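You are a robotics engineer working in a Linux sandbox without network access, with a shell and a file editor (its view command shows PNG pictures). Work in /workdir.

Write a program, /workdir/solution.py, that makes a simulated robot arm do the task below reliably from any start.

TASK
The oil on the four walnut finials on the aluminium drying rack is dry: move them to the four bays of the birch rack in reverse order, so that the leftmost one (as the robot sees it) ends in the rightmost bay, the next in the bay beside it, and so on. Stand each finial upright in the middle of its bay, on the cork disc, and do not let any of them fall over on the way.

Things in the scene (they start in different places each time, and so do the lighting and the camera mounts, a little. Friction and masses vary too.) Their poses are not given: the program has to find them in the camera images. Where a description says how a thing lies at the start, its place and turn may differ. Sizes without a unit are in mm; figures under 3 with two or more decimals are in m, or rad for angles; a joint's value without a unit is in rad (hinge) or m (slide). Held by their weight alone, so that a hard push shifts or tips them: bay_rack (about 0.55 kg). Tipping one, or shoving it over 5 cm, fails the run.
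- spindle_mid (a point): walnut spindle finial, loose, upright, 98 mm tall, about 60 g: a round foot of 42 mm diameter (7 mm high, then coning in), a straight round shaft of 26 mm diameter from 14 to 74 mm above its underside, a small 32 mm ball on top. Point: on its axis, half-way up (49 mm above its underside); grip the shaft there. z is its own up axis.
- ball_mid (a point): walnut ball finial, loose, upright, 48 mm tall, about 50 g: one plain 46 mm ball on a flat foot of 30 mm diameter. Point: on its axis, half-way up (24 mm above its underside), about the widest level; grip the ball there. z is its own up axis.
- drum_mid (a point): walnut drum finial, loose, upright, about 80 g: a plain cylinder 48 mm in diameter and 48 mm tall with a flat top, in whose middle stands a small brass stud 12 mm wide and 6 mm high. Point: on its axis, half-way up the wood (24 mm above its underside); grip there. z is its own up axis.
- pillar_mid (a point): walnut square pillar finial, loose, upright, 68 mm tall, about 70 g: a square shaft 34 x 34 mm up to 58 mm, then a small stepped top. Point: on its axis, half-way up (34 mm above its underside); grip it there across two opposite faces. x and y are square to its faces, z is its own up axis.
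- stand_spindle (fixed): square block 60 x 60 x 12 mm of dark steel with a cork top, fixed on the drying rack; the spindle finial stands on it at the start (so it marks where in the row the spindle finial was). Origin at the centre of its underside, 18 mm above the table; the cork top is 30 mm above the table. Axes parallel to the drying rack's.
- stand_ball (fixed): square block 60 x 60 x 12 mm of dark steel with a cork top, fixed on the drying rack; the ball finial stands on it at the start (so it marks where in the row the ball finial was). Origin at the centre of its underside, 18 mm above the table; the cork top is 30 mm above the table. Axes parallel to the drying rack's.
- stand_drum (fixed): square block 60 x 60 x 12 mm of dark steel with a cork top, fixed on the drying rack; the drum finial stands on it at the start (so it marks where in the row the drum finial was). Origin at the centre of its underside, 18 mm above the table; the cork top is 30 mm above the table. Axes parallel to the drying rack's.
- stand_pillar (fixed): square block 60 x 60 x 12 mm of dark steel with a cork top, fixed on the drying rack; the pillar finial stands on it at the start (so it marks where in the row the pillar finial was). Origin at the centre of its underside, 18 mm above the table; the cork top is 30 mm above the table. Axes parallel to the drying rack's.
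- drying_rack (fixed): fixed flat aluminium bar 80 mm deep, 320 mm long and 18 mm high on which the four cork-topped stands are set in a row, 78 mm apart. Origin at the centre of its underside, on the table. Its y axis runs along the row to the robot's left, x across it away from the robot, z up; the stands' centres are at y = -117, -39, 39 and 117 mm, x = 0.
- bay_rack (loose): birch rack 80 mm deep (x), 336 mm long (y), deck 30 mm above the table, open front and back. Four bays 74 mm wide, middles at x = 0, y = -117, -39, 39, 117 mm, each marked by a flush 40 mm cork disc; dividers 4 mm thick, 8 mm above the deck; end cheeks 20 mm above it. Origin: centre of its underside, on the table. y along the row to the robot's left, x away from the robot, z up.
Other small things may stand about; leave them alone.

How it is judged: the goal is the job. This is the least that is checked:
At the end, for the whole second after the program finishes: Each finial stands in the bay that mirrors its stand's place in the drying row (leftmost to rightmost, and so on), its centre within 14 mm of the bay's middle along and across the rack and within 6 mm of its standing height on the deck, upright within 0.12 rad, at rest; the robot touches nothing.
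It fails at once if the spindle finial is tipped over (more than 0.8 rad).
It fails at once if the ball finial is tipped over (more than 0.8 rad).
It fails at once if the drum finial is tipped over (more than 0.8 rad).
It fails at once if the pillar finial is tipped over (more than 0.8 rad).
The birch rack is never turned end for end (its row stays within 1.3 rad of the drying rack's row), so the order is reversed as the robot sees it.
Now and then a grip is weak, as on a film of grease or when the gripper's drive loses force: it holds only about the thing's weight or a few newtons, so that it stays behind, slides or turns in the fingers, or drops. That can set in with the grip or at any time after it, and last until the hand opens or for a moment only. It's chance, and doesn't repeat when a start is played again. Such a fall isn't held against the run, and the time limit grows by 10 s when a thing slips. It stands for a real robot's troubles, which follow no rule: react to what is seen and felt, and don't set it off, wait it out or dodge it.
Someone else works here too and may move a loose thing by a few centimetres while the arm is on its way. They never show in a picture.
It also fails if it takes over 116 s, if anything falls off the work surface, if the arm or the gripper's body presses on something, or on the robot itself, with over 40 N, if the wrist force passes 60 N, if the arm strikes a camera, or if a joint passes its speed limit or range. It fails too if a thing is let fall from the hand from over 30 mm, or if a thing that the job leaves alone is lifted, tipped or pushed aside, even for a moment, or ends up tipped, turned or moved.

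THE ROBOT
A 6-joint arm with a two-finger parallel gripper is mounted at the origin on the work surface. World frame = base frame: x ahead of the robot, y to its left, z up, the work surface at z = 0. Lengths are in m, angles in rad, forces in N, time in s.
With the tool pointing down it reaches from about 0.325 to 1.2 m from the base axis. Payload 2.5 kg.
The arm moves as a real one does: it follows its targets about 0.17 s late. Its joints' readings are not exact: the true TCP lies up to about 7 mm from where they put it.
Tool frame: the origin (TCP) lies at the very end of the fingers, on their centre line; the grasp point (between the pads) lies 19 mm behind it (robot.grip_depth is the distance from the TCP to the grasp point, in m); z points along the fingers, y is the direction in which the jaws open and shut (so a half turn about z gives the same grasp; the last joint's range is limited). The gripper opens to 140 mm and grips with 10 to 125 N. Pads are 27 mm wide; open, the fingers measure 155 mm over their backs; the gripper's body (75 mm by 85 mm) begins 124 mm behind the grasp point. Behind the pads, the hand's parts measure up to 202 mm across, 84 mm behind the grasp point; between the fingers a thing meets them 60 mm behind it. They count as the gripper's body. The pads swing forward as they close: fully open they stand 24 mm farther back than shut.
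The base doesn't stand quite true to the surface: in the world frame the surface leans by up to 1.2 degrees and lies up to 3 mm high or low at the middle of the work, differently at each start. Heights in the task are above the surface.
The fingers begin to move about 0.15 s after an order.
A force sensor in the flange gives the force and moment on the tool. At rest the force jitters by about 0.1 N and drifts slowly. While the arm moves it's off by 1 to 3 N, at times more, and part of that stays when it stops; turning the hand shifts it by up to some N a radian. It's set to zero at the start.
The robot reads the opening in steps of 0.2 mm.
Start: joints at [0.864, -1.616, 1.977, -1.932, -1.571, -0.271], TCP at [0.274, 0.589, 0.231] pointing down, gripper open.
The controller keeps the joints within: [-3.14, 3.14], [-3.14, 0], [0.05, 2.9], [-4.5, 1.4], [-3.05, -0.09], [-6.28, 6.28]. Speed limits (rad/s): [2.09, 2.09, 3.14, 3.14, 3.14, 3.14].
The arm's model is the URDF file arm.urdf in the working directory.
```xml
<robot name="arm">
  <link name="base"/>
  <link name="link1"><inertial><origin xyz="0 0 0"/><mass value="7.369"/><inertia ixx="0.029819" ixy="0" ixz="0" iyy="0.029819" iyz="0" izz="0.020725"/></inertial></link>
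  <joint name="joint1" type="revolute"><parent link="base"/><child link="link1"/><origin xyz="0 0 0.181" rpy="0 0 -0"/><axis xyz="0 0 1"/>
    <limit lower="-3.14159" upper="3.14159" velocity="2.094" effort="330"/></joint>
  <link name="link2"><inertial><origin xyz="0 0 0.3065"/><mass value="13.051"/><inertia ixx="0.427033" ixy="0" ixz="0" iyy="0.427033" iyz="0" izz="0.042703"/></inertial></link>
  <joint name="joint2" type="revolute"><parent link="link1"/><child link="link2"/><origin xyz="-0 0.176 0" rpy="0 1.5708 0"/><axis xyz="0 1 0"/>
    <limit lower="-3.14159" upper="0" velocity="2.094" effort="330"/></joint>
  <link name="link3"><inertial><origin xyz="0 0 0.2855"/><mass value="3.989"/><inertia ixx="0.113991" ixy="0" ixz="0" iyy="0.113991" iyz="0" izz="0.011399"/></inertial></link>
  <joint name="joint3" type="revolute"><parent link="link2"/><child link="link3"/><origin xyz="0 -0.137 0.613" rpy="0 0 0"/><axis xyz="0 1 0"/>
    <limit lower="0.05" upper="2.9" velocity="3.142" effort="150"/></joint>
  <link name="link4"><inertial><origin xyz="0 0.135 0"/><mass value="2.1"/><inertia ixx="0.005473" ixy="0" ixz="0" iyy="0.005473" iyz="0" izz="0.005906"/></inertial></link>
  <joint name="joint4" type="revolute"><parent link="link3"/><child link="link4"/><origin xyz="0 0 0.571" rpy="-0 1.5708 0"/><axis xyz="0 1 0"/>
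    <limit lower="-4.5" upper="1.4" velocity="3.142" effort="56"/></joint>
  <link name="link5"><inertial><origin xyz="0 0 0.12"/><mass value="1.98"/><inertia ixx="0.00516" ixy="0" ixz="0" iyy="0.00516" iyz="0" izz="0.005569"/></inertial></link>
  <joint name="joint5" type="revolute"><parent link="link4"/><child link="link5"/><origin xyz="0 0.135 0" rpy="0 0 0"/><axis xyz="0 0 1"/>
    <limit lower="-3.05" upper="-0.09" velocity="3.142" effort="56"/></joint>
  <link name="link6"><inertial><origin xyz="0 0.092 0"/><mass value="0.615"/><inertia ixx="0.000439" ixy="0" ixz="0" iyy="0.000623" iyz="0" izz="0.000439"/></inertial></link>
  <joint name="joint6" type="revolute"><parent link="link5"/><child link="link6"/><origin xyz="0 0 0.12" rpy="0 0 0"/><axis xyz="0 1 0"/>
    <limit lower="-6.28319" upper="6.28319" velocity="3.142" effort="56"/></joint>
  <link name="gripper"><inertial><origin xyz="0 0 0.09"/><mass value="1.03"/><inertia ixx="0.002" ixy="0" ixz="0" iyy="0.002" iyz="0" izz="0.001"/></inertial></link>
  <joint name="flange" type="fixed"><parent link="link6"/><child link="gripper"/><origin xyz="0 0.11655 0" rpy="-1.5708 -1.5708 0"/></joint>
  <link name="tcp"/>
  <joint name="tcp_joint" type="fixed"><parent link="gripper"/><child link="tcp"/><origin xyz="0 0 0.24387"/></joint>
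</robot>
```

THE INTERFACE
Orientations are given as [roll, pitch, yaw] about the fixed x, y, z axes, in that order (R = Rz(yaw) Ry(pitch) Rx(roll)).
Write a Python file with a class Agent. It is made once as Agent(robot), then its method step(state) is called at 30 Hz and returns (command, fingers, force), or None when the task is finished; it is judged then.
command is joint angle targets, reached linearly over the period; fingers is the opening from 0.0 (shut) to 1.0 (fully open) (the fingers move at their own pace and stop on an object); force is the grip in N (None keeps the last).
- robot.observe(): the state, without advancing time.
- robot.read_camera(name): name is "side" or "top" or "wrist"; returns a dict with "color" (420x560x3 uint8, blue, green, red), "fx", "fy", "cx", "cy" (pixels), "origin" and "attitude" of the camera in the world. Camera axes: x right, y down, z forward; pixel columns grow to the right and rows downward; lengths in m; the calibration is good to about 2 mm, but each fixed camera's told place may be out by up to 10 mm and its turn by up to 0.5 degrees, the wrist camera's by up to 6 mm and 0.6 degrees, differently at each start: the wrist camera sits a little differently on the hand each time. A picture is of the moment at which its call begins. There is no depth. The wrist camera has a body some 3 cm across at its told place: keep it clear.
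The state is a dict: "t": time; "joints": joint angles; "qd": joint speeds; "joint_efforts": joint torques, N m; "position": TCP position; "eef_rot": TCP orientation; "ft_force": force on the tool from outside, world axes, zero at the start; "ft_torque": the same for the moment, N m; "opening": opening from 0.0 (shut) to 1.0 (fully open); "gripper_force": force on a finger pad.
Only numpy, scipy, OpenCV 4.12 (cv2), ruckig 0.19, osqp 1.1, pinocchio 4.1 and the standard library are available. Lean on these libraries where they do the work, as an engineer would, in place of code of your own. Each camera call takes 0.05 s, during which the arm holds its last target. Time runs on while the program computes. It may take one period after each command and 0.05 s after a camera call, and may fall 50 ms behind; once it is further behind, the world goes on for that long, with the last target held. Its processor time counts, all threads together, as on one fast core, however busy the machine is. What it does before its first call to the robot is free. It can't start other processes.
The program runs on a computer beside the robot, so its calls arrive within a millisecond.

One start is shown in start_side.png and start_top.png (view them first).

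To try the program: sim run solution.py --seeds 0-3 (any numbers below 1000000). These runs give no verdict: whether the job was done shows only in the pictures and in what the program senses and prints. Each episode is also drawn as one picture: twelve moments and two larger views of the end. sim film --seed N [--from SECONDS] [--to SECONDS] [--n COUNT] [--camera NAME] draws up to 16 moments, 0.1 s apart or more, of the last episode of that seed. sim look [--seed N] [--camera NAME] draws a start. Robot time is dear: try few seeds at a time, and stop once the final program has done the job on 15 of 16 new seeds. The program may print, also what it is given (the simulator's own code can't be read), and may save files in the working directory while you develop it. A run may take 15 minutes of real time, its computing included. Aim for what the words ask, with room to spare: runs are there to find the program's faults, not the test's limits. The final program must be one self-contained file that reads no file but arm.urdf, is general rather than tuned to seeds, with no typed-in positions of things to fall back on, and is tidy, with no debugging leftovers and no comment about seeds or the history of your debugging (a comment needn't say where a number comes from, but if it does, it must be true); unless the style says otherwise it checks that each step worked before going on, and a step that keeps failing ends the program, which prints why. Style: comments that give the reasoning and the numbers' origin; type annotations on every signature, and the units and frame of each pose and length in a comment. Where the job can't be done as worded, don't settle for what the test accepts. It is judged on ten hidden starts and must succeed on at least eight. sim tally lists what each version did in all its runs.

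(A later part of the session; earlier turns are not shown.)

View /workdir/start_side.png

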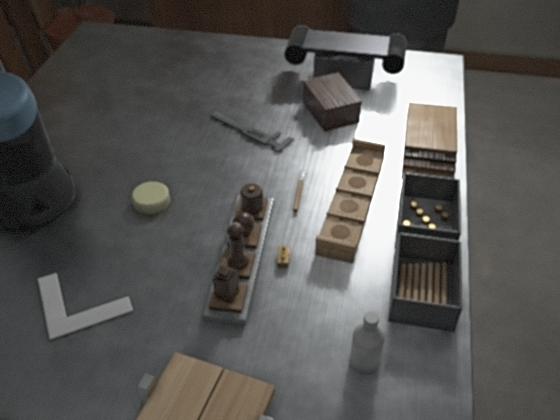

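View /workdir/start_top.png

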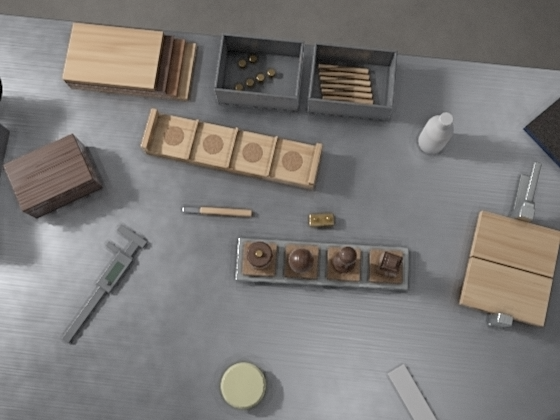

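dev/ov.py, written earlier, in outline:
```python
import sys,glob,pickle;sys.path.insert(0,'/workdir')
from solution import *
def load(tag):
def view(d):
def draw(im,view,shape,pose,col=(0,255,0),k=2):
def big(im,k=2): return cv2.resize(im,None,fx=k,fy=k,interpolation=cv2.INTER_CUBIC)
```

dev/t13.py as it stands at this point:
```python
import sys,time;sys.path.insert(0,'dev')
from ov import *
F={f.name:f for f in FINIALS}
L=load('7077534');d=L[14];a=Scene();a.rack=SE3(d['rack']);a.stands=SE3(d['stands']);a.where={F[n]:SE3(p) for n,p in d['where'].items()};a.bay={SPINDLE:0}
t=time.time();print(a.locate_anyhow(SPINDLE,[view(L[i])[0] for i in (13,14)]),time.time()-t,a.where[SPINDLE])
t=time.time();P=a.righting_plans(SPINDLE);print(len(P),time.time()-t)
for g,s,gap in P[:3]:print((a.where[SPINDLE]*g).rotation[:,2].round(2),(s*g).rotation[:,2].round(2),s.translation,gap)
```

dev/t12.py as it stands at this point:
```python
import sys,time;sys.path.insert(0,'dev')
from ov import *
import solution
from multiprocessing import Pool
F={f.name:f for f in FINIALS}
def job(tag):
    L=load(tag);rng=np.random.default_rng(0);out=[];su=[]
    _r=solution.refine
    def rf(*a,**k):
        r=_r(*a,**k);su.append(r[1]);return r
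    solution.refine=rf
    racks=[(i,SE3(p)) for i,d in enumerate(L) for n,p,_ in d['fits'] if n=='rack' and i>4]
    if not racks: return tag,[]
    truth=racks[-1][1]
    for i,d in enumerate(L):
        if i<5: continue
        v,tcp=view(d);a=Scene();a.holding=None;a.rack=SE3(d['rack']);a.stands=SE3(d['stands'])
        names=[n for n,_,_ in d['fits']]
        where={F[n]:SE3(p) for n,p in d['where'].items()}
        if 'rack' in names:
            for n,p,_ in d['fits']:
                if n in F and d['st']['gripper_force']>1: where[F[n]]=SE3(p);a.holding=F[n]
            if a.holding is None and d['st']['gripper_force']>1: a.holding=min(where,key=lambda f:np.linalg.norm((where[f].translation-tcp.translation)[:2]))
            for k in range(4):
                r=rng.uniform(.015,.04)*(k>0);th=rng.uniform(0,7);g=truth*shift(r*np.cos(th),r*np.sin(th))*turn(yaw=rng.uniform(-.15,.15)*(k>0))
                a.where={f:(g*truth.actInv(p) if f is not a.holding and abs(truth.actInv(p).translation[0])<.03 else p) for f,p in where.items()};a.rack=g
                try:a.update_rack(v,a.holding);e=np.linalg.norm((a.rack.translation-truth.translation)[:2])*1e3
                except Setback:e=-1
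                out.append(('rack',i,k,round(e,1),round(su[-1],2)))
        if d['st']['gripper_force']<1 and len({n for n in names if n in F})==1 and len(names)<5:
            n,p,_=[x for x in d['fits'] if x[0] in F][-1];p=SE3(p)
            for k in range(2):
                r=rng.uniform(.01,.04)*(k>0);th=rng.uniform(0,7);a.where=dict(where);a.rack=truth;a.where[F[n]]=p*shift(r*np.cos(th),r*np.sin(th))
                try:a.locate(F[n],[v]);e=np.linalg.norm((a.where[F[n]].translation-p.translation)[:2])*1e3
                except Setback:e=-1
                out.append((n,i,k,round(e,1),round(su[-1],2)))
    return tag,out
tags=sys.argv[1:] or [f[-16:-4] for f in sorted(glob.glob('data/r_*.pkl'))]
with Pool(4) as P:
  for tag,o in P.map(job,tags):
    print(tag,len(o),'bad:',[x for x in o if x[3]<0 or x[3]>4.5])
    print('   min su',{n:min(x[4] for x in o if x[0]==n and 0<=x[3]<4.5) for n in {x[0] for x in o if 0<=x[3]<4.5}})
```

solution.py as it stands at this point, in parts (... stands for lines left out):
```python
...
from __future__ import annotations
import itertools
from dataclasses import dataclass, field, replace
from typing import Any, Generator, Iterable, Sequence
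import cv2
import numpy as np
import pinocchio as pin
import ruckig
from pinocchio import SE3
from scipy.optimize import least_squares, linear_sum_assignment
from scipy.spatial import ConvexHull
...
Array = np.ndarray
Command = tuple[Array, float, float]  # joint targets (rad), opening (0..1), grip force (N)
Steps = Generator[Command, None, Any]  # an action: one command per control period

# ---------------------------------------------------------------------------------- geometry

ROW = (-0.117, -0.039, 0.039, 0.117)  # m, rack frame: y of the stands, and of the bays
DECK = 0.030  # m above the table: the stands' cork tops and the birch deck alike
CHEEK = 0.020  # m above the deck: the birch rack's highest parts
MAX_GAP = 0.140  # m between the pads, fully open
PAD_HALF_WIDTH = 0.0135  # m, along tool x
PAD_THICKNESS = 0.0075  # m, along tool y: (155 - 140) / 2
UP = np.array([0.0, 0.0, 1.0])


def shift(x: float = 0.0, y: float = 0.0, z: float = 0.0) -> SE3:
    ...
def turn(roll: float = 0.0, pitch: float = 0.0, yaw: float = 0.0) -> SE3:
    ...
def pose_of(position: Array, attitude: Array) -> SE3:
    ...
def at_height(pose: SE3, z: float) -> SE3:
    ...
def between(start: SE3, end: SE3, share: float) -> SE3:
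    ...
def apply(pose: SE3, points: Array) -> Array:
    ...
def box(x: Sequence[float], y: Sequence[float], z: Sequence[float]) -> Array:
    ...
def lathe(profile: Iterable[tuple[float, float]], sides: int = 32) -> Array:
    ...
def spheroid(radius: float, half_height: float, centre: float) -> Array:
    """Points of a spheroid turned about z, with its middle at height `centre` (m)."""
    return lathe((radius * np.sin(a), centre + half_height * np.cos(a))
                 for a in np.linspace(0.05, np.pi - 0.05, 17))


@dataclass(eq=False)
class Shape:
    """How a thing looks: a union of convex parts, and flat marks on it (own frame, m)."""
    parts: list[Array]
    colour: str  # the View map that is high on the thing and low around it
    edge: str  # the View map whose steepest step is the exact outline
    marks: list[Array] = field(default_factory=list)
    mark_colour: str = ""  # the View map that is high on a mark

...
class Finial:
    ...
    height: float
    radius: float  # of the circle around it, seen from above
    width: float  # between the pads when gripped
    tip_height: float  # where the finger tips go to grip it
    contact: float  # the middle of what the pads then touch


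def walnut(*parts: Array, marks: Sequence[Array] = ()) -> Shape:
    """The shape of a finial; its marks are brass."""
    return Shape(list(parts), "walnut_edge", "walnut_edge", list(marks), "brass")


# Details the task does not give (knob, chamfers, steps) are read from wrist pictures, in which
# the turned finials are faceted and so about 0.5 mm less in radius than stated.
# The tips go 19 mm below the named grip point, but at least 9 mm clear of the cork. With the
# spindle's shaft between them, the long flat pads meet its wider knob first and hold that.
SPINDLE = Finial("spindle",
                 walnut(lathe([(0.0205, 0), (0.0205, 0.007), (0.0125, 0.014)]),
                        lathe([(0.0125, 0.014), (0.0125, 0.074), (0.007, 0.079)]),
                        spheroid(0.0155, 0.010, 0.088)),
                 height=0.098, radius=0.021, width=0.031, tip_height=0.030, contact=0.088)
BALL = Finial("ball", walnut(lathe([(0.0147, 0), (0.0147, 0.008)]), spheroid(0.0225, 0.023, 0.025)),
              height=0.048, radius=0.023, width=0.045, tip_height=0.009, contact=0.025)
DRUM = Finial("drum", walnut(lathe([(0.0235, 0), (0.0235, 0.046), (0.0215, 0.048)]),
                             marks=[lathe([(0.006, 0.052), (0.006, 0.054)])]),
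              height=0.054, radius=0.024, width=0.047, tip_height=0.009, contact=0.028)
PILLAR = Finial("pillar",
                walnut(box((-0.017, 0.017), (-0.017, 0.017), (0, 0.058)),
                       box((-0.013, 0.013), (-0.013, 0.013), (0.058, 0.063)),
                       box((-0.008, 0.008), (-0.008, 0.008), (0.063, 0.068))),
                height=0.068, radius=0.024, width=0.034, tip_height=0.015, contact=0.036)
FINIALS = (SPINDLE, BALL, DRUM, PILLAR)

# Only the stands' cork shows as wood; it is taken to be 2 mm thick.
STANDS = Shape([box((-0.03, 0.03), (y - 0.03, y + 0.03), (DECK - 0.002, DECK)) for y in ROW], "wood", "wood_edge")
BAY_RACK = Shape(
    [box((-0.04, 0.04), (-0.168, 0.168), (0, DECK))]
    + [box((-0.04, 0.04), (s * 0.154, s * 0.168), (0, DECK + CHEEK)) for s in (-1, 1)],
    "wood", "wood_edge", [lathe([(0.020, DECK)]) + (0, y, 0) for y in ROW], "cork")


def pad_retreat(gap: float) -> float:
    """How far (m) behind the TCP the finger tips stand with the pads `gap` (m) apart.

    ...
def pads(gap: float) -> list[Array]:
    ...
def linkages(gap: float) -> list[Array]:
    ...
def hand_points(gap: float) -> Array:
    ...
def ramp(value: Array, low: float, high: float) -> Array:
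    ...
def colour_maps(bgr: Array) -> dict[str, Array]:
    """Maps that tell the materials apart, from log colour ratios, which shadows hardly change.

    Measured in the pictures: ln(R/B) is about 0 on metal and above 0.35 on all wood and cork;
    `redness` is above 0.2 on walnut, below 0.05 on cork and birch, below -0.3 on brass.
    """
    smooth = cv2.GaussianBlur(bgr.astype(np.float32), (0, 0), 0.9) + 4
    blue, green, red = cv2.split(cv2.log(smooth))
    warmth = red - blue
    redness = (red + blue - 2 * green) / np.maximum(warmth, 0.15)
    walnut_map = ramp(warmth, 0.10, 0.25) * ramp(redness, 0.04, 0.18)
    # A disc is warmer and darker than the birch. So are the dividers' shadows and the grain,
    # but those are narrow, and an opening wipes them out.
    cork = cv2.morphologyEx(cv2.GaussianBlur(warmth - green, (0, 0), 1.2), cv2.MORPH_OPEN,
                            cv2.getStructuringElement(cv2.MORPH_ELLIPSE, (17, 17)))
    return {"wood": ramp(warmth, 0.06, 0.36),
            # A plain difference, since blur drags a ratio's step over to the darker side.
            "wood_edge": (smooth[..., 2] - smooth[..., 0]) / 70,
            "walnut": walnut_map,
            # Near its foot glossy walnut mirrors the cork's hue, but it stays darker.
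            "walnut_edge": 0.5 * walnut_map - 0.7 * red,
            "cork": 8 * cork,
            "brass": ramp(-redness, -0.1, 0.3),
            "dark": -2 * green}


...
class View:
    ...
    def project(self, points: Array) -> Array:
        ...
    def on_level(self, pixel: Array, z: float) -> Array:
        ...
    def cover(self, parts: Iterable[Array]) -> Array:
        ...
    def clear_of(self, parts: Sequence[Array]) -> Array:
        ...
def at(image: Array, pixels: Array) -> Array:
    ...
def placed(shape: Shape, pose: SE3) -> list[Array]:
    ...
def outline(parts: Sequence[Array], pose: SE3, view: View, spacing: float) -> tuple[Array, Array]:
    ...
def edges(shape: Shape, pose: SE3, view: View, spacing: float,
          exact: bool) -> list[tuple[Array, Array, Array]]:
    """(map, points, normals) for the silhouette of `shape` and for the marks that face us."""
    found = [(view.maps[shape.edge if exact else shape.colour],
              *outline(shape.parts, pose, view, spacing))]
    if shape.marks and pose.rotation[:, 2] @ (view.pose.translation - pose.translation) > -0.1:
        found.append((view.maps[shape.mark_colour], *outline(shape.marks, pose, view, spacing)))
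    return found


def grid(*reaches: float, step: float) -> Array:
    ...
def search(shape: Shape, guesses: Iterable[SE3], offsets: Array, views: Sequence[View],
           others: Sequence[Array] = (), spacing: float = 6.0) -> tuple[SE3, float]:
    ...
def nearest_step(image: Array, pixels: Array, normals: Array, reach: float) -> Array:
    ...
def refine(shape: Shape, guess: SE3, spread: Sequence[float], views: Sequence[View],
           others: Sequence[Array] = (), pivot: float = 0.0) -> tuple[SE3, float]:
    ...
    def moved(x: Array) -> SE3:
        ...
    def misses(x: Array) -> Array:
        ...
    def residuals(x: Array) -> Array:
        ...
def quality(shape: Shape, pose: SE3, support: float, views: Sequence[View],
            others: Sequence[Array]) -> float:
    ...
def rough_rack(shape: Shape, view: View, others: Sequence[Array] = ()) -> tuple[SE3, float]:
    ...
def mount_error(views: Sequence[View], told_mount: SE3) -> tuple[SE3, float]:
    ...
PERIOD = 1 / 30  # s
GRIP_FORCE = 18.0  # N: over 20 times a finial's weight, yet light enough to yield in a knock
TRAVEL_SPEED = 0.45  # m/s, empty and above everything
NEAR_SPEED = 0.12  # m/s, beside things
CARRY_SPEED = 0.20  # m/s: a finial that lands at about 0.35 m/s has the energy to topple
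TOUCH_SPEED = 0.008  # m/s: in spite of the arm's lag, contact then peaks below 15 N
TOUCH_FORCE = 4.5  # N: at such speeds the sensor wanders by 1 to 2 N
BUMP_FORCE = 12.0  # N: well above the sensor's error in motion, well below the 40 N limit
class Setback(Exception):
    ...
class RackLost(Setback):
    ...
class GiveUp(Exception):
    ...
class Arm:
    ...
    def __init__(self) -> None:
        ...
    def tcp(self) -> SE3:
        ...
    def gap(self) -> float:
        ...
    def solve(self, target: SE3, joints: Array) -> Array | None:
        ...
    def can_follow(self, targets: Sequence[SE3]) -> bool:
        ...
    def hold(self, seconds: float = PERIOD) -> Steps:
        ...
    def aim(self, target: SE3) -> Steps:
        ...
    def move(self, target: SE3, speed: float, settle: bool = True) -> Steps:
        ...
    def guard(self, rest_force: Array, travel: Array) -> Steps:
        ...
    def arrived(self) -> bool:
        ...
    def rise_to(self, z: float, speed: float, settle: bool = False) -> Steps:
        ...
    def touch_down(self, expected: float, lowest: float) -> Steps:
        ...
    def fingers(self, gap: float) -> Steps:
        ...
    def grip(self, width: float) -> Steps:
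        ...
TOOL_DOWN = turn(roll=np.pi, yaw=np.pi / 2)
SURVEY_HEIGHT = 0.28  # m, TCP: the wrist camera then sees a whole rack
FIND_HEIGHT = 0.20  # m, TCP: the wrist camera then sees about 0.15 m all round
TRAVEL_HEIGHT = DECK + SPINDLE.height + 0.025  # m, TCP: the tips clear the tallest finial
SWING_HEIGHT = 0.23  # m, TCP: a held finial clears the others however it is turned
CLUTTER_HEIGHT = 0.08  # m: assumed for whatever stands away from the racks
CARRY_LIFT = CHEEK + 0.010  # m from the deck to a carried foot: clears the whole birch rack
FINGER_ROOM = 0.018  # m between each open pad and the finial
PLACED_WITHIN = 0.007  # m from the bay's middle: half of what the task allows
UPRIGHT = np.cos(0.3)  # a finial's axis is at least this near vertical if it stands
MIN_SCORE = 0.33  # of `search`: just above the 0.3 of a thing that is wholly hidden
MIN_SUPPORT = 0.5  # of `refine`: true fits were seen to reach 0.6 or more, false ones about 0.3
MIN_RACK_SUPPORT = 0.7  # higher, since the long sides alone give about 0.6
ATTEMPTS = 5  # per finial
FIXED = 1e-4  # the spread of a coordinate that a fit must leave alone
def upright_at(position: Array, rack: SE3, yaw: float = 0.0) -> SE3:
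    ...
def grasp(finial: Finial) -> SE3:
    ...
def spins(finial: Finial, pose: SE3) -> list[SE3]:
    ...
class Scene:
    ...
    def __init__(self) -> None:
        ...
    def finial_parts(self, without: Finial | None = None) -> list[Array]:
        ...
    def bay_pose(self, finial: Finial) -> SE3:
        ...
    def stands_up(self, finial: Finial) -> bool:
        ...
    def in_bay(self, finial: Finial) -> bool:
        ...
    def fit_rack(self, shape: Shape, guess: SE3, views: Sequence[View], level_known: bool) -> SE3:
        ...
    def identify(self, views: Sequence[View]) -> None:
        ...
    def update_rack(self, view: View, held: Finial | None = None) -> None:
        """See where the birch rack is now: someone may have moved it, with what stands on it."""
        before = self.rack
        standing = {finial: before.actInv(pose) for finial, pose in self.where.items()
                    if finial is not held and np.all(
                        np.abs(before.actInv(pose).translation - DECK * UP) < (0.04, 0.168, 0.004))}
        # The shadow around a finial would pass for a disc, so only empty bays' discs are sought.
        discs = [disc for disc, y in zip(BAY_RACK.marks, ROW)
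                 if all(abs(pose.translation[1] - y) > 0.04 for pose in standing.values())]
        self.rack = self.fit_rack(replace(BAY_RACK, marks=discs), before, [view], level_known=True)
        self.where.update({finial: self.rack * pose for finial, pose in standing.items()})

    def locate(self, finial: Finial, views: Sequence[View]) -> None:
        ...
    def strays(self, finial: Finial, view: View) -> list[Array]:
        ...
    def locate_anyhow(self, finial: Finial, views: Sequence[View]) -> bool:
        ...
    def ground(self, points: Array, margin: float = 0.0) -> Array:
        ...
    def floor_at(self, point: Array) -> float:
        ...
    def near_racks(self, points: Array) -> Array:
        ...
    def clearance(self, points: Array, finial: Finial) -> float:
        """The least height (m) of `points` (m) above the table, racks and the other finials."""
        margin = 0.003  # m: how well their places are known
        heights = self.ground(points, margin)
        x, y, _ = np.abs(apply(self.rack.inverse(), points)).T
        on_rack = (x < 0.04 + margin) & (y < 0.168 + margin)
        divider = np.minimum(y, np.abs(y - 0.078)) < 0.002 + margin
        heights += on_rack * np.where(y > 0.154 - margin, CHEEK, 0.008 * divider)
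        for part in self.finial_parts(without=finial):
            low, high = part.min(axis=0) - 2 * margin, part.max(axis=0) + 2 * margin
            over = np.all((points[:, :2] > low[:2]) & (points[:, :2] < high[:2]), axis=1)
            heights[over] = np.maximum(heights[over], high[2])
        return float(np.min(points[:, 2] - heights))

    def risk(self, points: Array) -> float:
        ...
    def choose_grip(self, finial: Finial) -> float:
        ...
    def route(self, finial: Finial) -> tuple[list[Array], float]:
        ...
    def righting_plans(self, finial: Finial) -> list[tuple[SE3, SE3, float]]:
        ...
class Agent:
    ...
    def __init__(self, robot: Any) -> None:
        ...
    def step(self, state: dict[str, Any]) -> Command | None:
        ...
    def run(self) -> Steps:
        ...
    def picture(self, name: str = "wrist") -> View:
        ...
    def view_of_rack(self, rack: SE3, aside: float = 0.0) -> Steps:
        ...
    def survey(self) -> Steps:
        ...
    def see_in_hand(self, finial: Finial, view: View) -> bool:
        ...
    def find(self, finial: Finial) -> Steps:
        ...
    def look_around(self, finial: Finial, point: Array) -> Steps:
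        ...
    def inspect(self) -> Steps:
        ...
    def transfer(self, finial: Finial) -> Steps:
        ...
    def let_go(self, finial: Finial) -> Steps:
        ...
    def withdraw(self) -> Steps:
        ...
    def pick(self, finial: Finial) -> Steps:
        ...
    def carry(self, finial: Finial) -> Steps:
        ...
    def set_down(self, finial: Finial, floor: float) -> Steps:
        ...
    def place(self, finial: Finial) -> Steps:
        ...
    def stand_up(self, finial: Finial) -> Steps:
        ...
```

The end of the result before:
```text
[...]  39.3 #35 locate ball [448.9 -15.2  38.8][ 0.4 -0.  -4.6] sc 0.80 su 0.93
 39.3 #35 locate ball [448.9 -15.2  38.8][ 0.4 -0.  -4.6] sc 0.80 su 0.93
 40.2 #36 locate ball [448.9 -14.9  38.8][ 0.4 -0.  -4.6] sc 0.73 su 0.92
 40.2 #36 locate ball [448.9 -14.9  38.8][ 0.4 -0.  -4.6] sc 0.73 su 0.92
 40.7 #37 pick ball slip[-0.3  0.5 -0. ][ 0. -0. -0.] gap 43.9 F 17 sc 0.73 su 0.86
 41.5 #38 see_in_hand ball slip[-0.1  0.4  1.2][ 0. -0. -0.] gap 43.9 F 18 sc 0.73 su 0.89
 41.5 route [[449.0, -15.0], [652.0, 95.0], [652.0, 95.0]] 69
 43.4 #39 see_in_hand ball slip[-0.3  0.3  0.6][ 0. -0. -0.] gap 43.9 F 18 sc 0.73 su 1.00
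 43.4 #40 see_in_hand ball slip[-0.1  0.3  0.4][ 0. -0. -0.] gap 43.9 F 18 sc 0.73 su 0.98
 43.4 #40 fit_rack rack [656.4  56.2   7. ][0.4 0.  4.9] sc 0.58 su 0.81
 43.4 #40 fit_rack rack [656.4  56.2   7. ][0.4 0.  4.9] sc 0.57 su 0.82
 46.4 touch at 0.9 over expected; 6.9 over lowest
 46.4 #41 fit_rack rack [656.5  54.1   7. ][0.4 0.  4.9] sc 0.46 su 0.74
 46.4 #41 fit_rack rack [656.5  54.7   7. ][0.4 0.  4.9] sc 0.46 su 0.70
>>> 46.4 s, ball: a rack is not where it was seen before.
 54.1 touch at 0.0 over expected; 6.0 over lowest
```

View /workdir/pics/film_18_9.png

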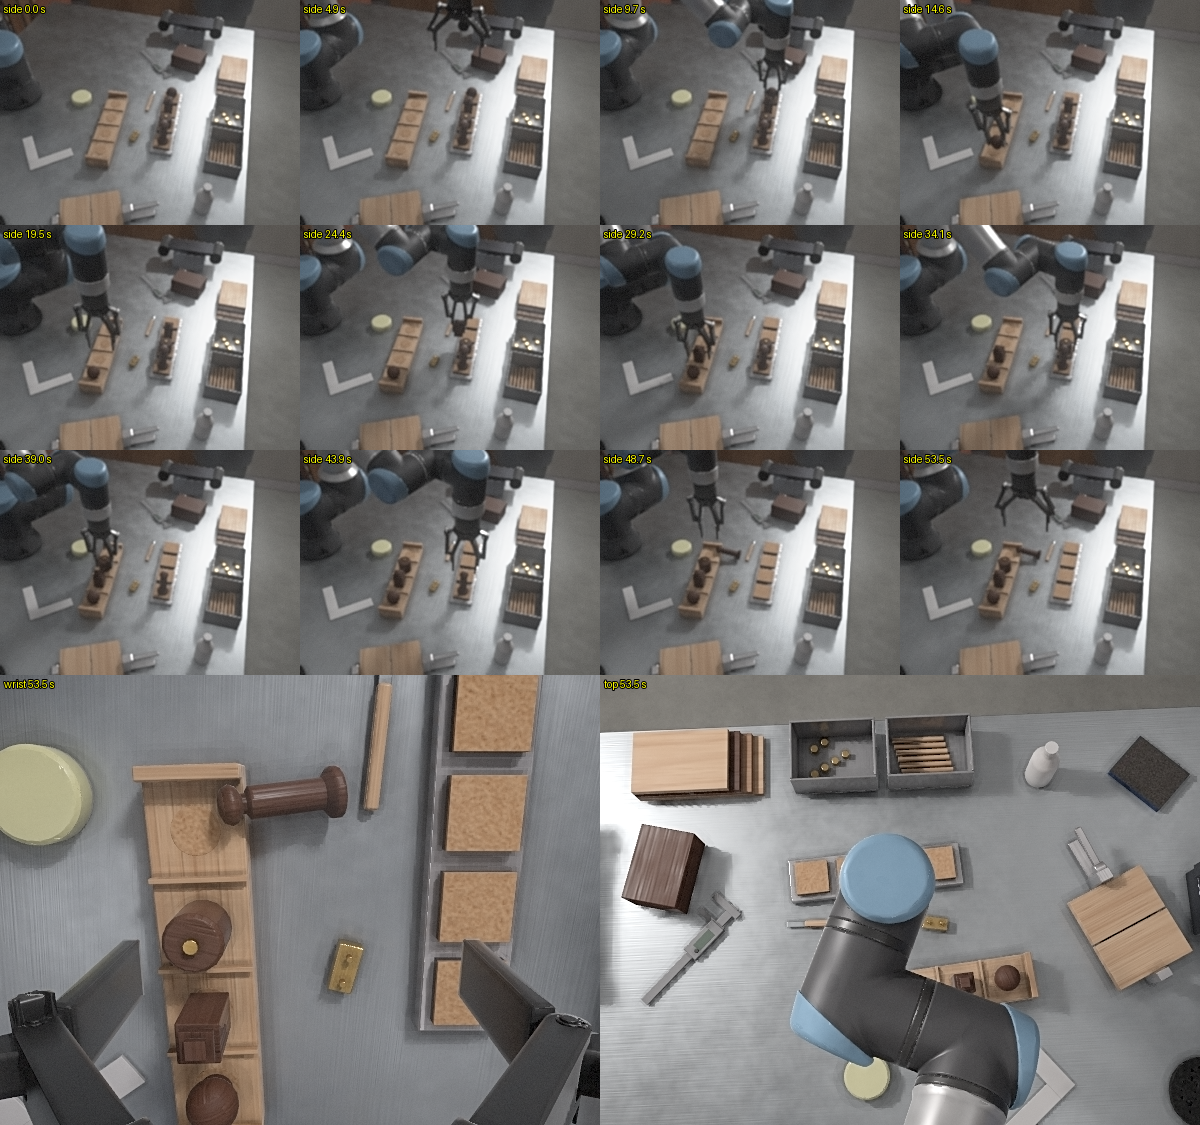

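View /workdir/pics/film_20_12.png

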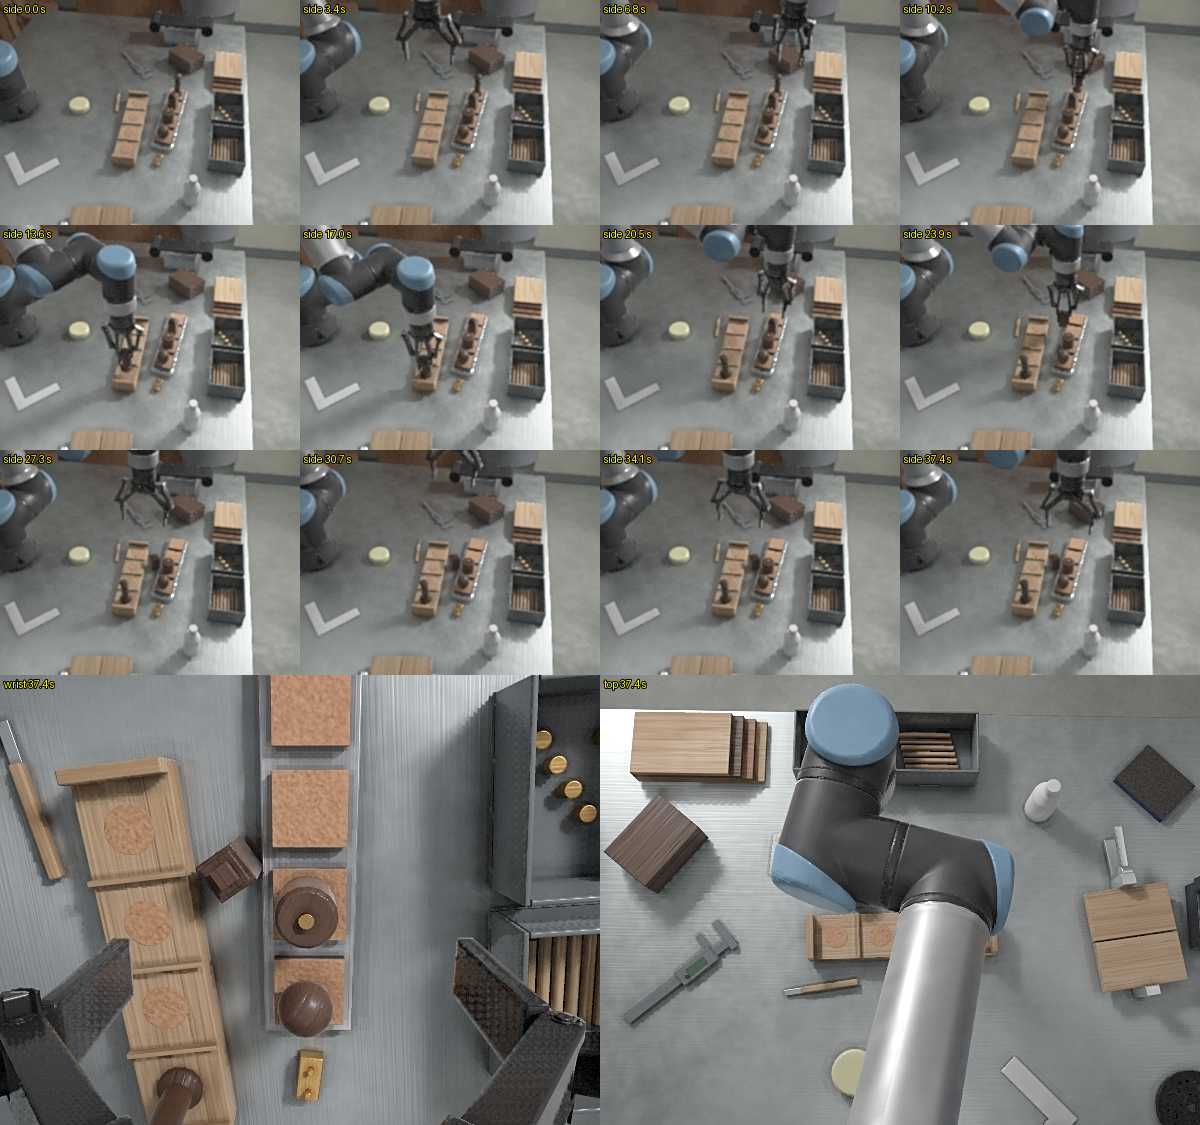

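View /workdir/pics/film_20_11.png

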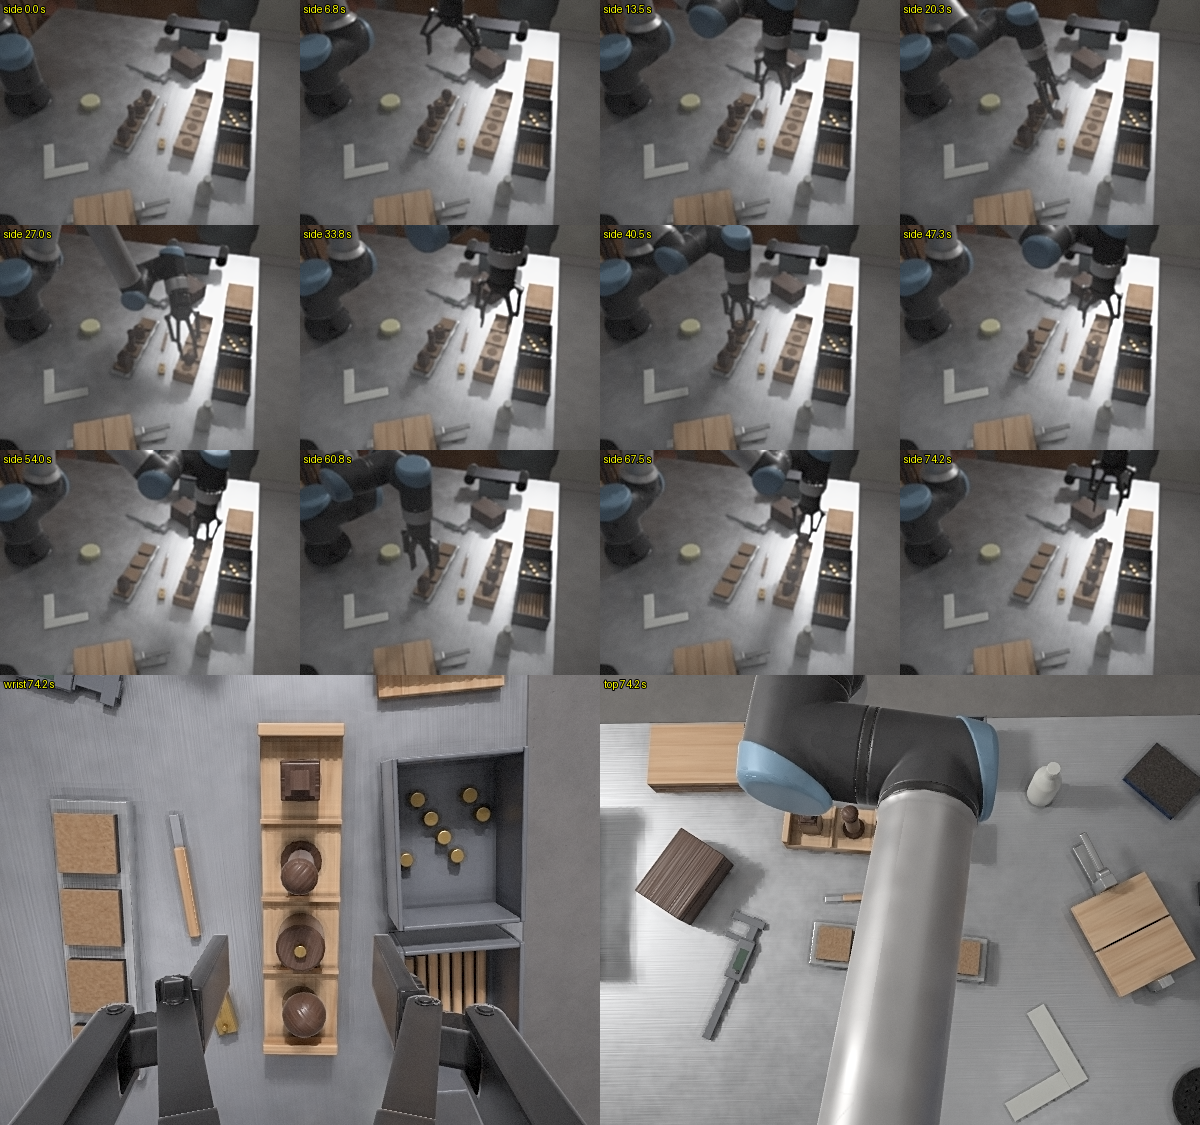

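```bash
cd /workdir; python3 dev/ov.py 0761696019 f 22 24 40 41
cat > dev/t13.py <<'E'
import sys,time;sys.path.insert(0,'dev')
from ov import *
np.set_printoptions(suppress=True,precision=2)
F={f.name:f for f in FINIALS}
L=load('0986333702');d=L[39];a=Scene();a.rack=SE3(d['rack']);a.stands=SE3(d['stands']);a.where={F[n]:SE3(p) for n,p in d['where'].items()};a.bay={SPINDLE:3}
a.locate_anyhow(SPINDLE,[view(L[i])[0] for i in (38,39)])
P=a.righting_plans(SPINDLE);arm=Arm();arm.joints=d['st']['joints'];arm.goal=view(d)[1]
seen=set()
for i,(g,s,gap) in enumerate(P):
    take=a.where[SPINDLE]*g;k=tuple(take.rotation[:,[0,2]].round(2).ravel())
    if k in seen:continue
    seen.add(k);b=take*shift(z=-.06);q=arm.solve(take,arm.joints)
    print(i,take.rotation[:,2],take.rotation[:,0],arm.can_follow([at_height(b,.23),b,take,at_height(take,.23)]),q,[arm.data.oMi[j].translation for j in(4,5,6)])
E
python3 dev/t13.py
```

View /workdir/pics/m.png

```text
0 [ 0.47  0.09 -0.88] [-0.86 -0.16 -0.48] False [-0.53 -1.85  2.84 -2.94 -1.25 -3.8 ] [array([ 0.22, -0.05,  0.53]), array([0.27, 0.08, 0.53]), array([0.38, 0.04, 0.56])]
1 [ 0.47  0.09 -0.88] [0.86 0.16 0.48] False [-0.53 -1.85  2.84 -2.94 -1.25 -0.66] [array([ 0.22, -0.09,  0.55]), array([0.29, 0.03, 0.55]), array([ 0.39, -0.04,  0.56])]
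12 [ 0.33  0.06 -0.94] [-0.93 -0.17 -0.34] False [-0.43 -1.84  2.73 -2.75 -1.37 -3.73] [array([ 0.23, -0.05,  0.54]), array([0.28, 0.08, 0.54]), array([0.39, 0.03, 0.57])]
13 [ 0.33  0.06 -0.94] [0.93 0.17 0.34] False [-0.43 -1.84  2.73 -2.75 -1.37 -0.59] [array([ 0.21, -0.07,  0.55]), array([0.28, 0.05, 0.55]), array([ 0.38, -0.01,  0.57])]
33 [ 0.19  0.04 -0.98] [0.96 0.18 0.19] False [-0.35 -1.79  2.63 -2.58 -1.47 -0.53] [array([ 0.23, -0.05,  0.56]), array([0.28, 0.08, 0.56]), array([0.39, 0.03, 0.58])]
38 [ 0.19  0.04 -0.98] [-0.96 -0.18 -0.19] False [-0.35 -1.79  2.63 -2.58 -1.47 -3.67] [array([ 0.23, -0.05,  0.56]), array([0.28, 0.08, 0.56]), array([0.39, 0.03, 0.58])]
```

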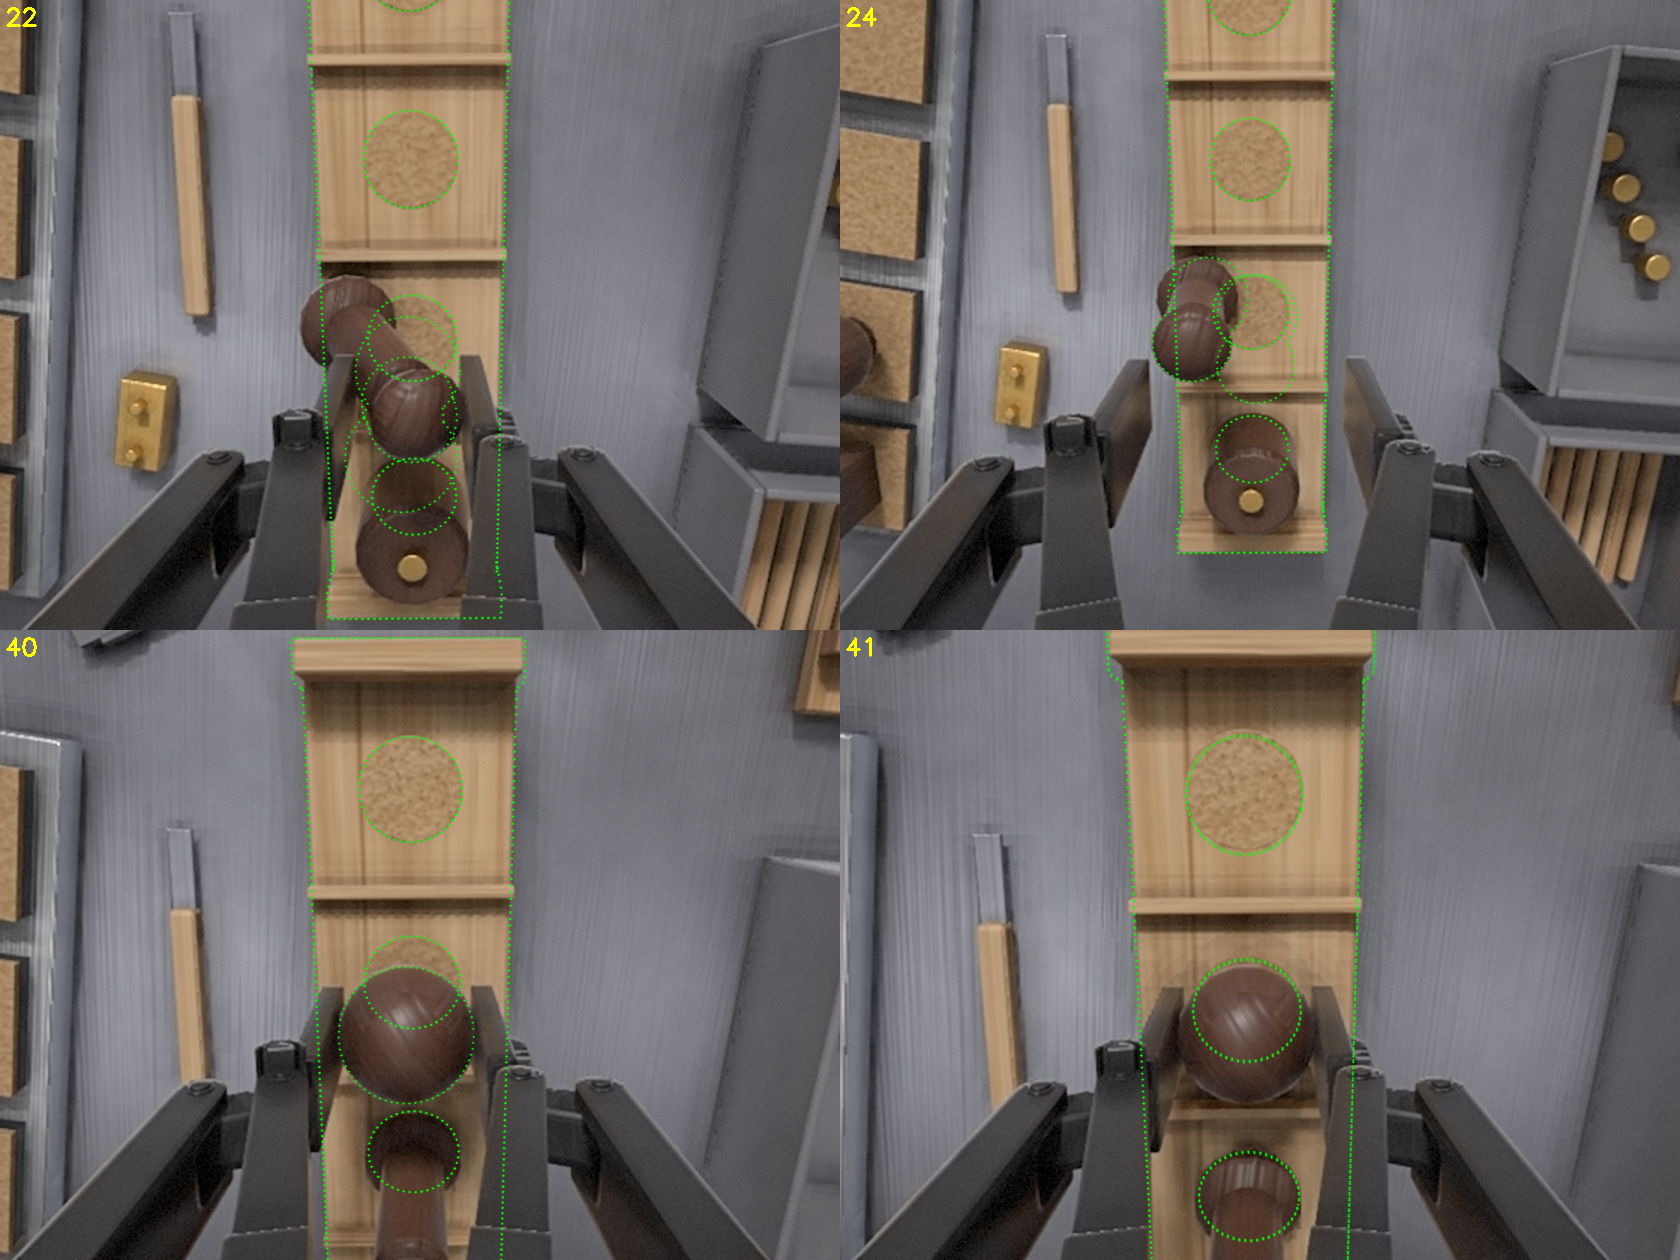

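```bash
cd /workdir; python3 - <<'E'
s=open('dev/part1.py').read()
s=s.replace('''    marks: list[Array] = field(default_factory=list)
    mark_colour: str = ""  # the View map that is high on a mark
''','''    marks: dict[str, list[Array]] = field(default_factory=dict)  # by the View map high on them
''')
s=s.replace('''def walnut(*parts: Array, marks: Sequence[Array] = ()) -> Shape:
    """The shape of a finial; its marks are brass."""
    return Shape(list(parts), "walnut_edge", "walnut_edge", list(marks), "brass")''','''def walnut(*parts: Array, **marks: list[Array]) -> Shape:
    """The shape of a finial (own frame, m)."""
    return Shape(list(parts), "walnut_edge", "walnut_edge", marks)''')
s=s.replace("marks=[lathe([(0.006, 0.052)","brass=[lathe([(0.006, 0.052)")
s=s.replace('''    "wood", "wood_edge", [lathe([(0.020, DECK)]) + (0, y, 0) for y in ROW], "cork")''','''    "wood", "wood_edge",
    # Some cork is the colour of the birch; the dividers' tops, lighter than their sides and
    # shadows, then still mark the bays.
    {"cork": [lathe([(0.020, DECK)]) + (0, y, 0) for y in ROW],
     "light": [box((-0.04, 0.04), (y - 0.002, y + 0.002), (DECK + DIVIDER,))
               for y in (-0.078, 0.0, 0.078)]})''')
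s=s.replace("MAX_GAP = 0.140","DIVIDER = 0.008  # m above the deck\nMAX_GAP = 0.140")
s=s.replace('''    if shape.marks and pose.rotation[:, 2] @ (view.pose.translation - pose.translation) > -0.1:
        found.append((view.maps[shape.mark_colour], *outline(shape.marks, pose, view, spacing)))
''','''    if pose.rotation[:, 2] @ (view.pose.translation - pose.translation) > -0.1:
        found += [(view.maps[colour], *outline(marks, pose, view, spacing))
                  for colour, marks in shape.marks.items() if marks]
''')
s=s.replace('''            "dark": -2 * green}''','''            "light": 3 * green,
            "dark": -2 * green}''')
open('dev/part1.py','w').write(s)
s=open('dev/part2.py').read()
s=s.replace("zip(BAY_RACK.marks, ROW)",'zip(BAY_RACK.marks["cork"], ROW)')
s=s.replace('''        self.rack = self.fit_rack(replace(BAY_RACK, marks=discs), before, [view], level_known=True)
''','''        shape = replace(BAY_RACK, marks=BAY_RACK.marks | {"cork": discs})
        self.rack = self.fit_rack(shape, before, [view], level_known=True)
''').replace("CHEEK, 0.008 * divider","CHEEK, DIVIDER * divider")
open('dev/part2.py','w').write(s)
s=open('dev/t12.py').read()
s=s.replace("F={f.name","import os\nif os.environ.get('NO'):BAY_RACK.marks[os.environ['NO']]=[]\nF={f.name").replace("        if d['st']['gripper_force']<1 and len(","        if os.environ.get('FIN') and d['st']['gripper_force']<1 and len(")
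s=s.replace("for k in range(4):","for k in range(3):").replace("rng.uniform(.015,.04)","rng.uniform(.015,.035)")
s=s.replace("    print('   min su'","    print('  mean err',np.mean([x[3] for x in o if 0<=x[3]<4.5] or [0]).round(2),'   min su'")
open('dev/t12.py','w').write(s)
E
cat dev/part1.py dev/part2.py > solution.py; rm data/r_*335497284536*; python3 dev/t12.py | sed 's/np.float64//g'; echo NO CORK; NO=cork python3 dev/t12.py | sed 's/np.float64//g'
```

```text
353412529081 12 bad: []
  mean err 0.52    min su {'rack': 0.88}
532524389400 72 bad: []
  mean err 1.62    min su {'rack': 0.8}
925057022448 39 bad: []
  mean err 0.92    min su {'rack': 0.73}
925057032868 39 bad: [('rack', 28, 0, -1, 0.63), ('rack', 28, 1, -1, 0.64), ('rack', 28, 2, -1, 0.63)]
  mean err 1.45    min su {'rack': 0.73}
925057077534 9 bad: []
  mean err 0.3    min su {'rack': 0.86}
925057486705 18 bad: []
  mean err 0.55    min su {'rack': 0.75}
494632603576 39 bad: [('rack', 41, 1, -1, 0.69)]
  mean err 1.1    min su {'rack': 0.73}
494659817774 39 bad: []
  mean err 1.0    min su {'rack': 0.77}
495094066207 39 bad: []
  mean err 1.81    min su {'rack': 0.79}
495882332736 39 bad: [('rack', 32, 0, -1, 0.7), ('rack', 32, 2, -1, 0.69)]
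  mean err 1.17    min su {'rack': 0.7}
610761696019 57 bad: [('rack', 41, 0, -1, 0.69), ('rack', 41, 1, -1, 0.7), ('rack', 52, 0, -1, 0.69), ('rack', 52, 1, -1, 0.69), ('rack', 52, 2, -1, 0.66)]
  mean err 0.74    min su {'rack': 0.7}
610986333702 27 bad: [('rack', 31, 0, -1, 0.65), ('rack', 31, 1, -1, 0.65), ('rack', 31, 2, -1, 0.66)]
  mean err 1.58    min su {'rack': 0.76}
743691108768 9 bad: []
  mean err 0.18    min su {'rack': 0.9}
743775452141 30 bad: []
  mean err 1.19    min su {'rack': 0.78}
NO CORK
353412529081 12 bad: []
  mean err 0.53    min su {'rack': 0.9}
532524389400 72 bad: []
  mean err 1.61    min su {'rack': 0.83}
925057022448 39 bad: []
  mean err 1.03    min su {'rack': 0.73}
925057032868 39 bad: [('rack', 28, 0, -1, 0.67), ('rack', 28, 1, -1, 0.67)]
  mean err 1.51    min su {'rack': 0.7}
925057077534 9 bad: []
  mean err 0.4    min su {'rack': 0.93}
925057486705 18 bad: [('rack', 19, 0, -1, 0.68), ('rack', 19, 1, -1, 0.68), ('rack', 19, 2, -1, 0.68)]
  mean err 0.73    min su {'rack': 0.71}
494632603576 39 bad: [('rack', 22, 0, -1, 0.68), ('rack', 22, 1, -1, 0.68), ('rack', 22, 2, -1, 0.68), ('rack', 31, 0, -1, 0.67), ('rack', 31, 1, -1, 0.67), ('rack', 31, 2, -1, 0.67), ('rack', 41, 1, -1, 0.69)]
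  mean err 1.08    min su {'rack': 0.73}
494659817774 39 bad: []
  mean err 1.01    min su {'rack': 0.74}
495094066207 39 bad: []
  mean err 1.84    min su {'rack': 0.79}
495882332736 39 bad: [('rack', 32, 1, -1, 0.63)]
  mean err 1.27    min su {'rack': 0.71}
610761696019 57 bad: []
  mean err 0.72    min su {'rack': 0.79}
610986333702 27 bad: []
  mean err 1.51    min su {'rack': 0.72}
743691108768 9 bad: []
  mean err 0.27    min su {'rack': 0.96}
743775452141 30 bad: []
  mean err 1.16    min su {'rack': 0.75}
```

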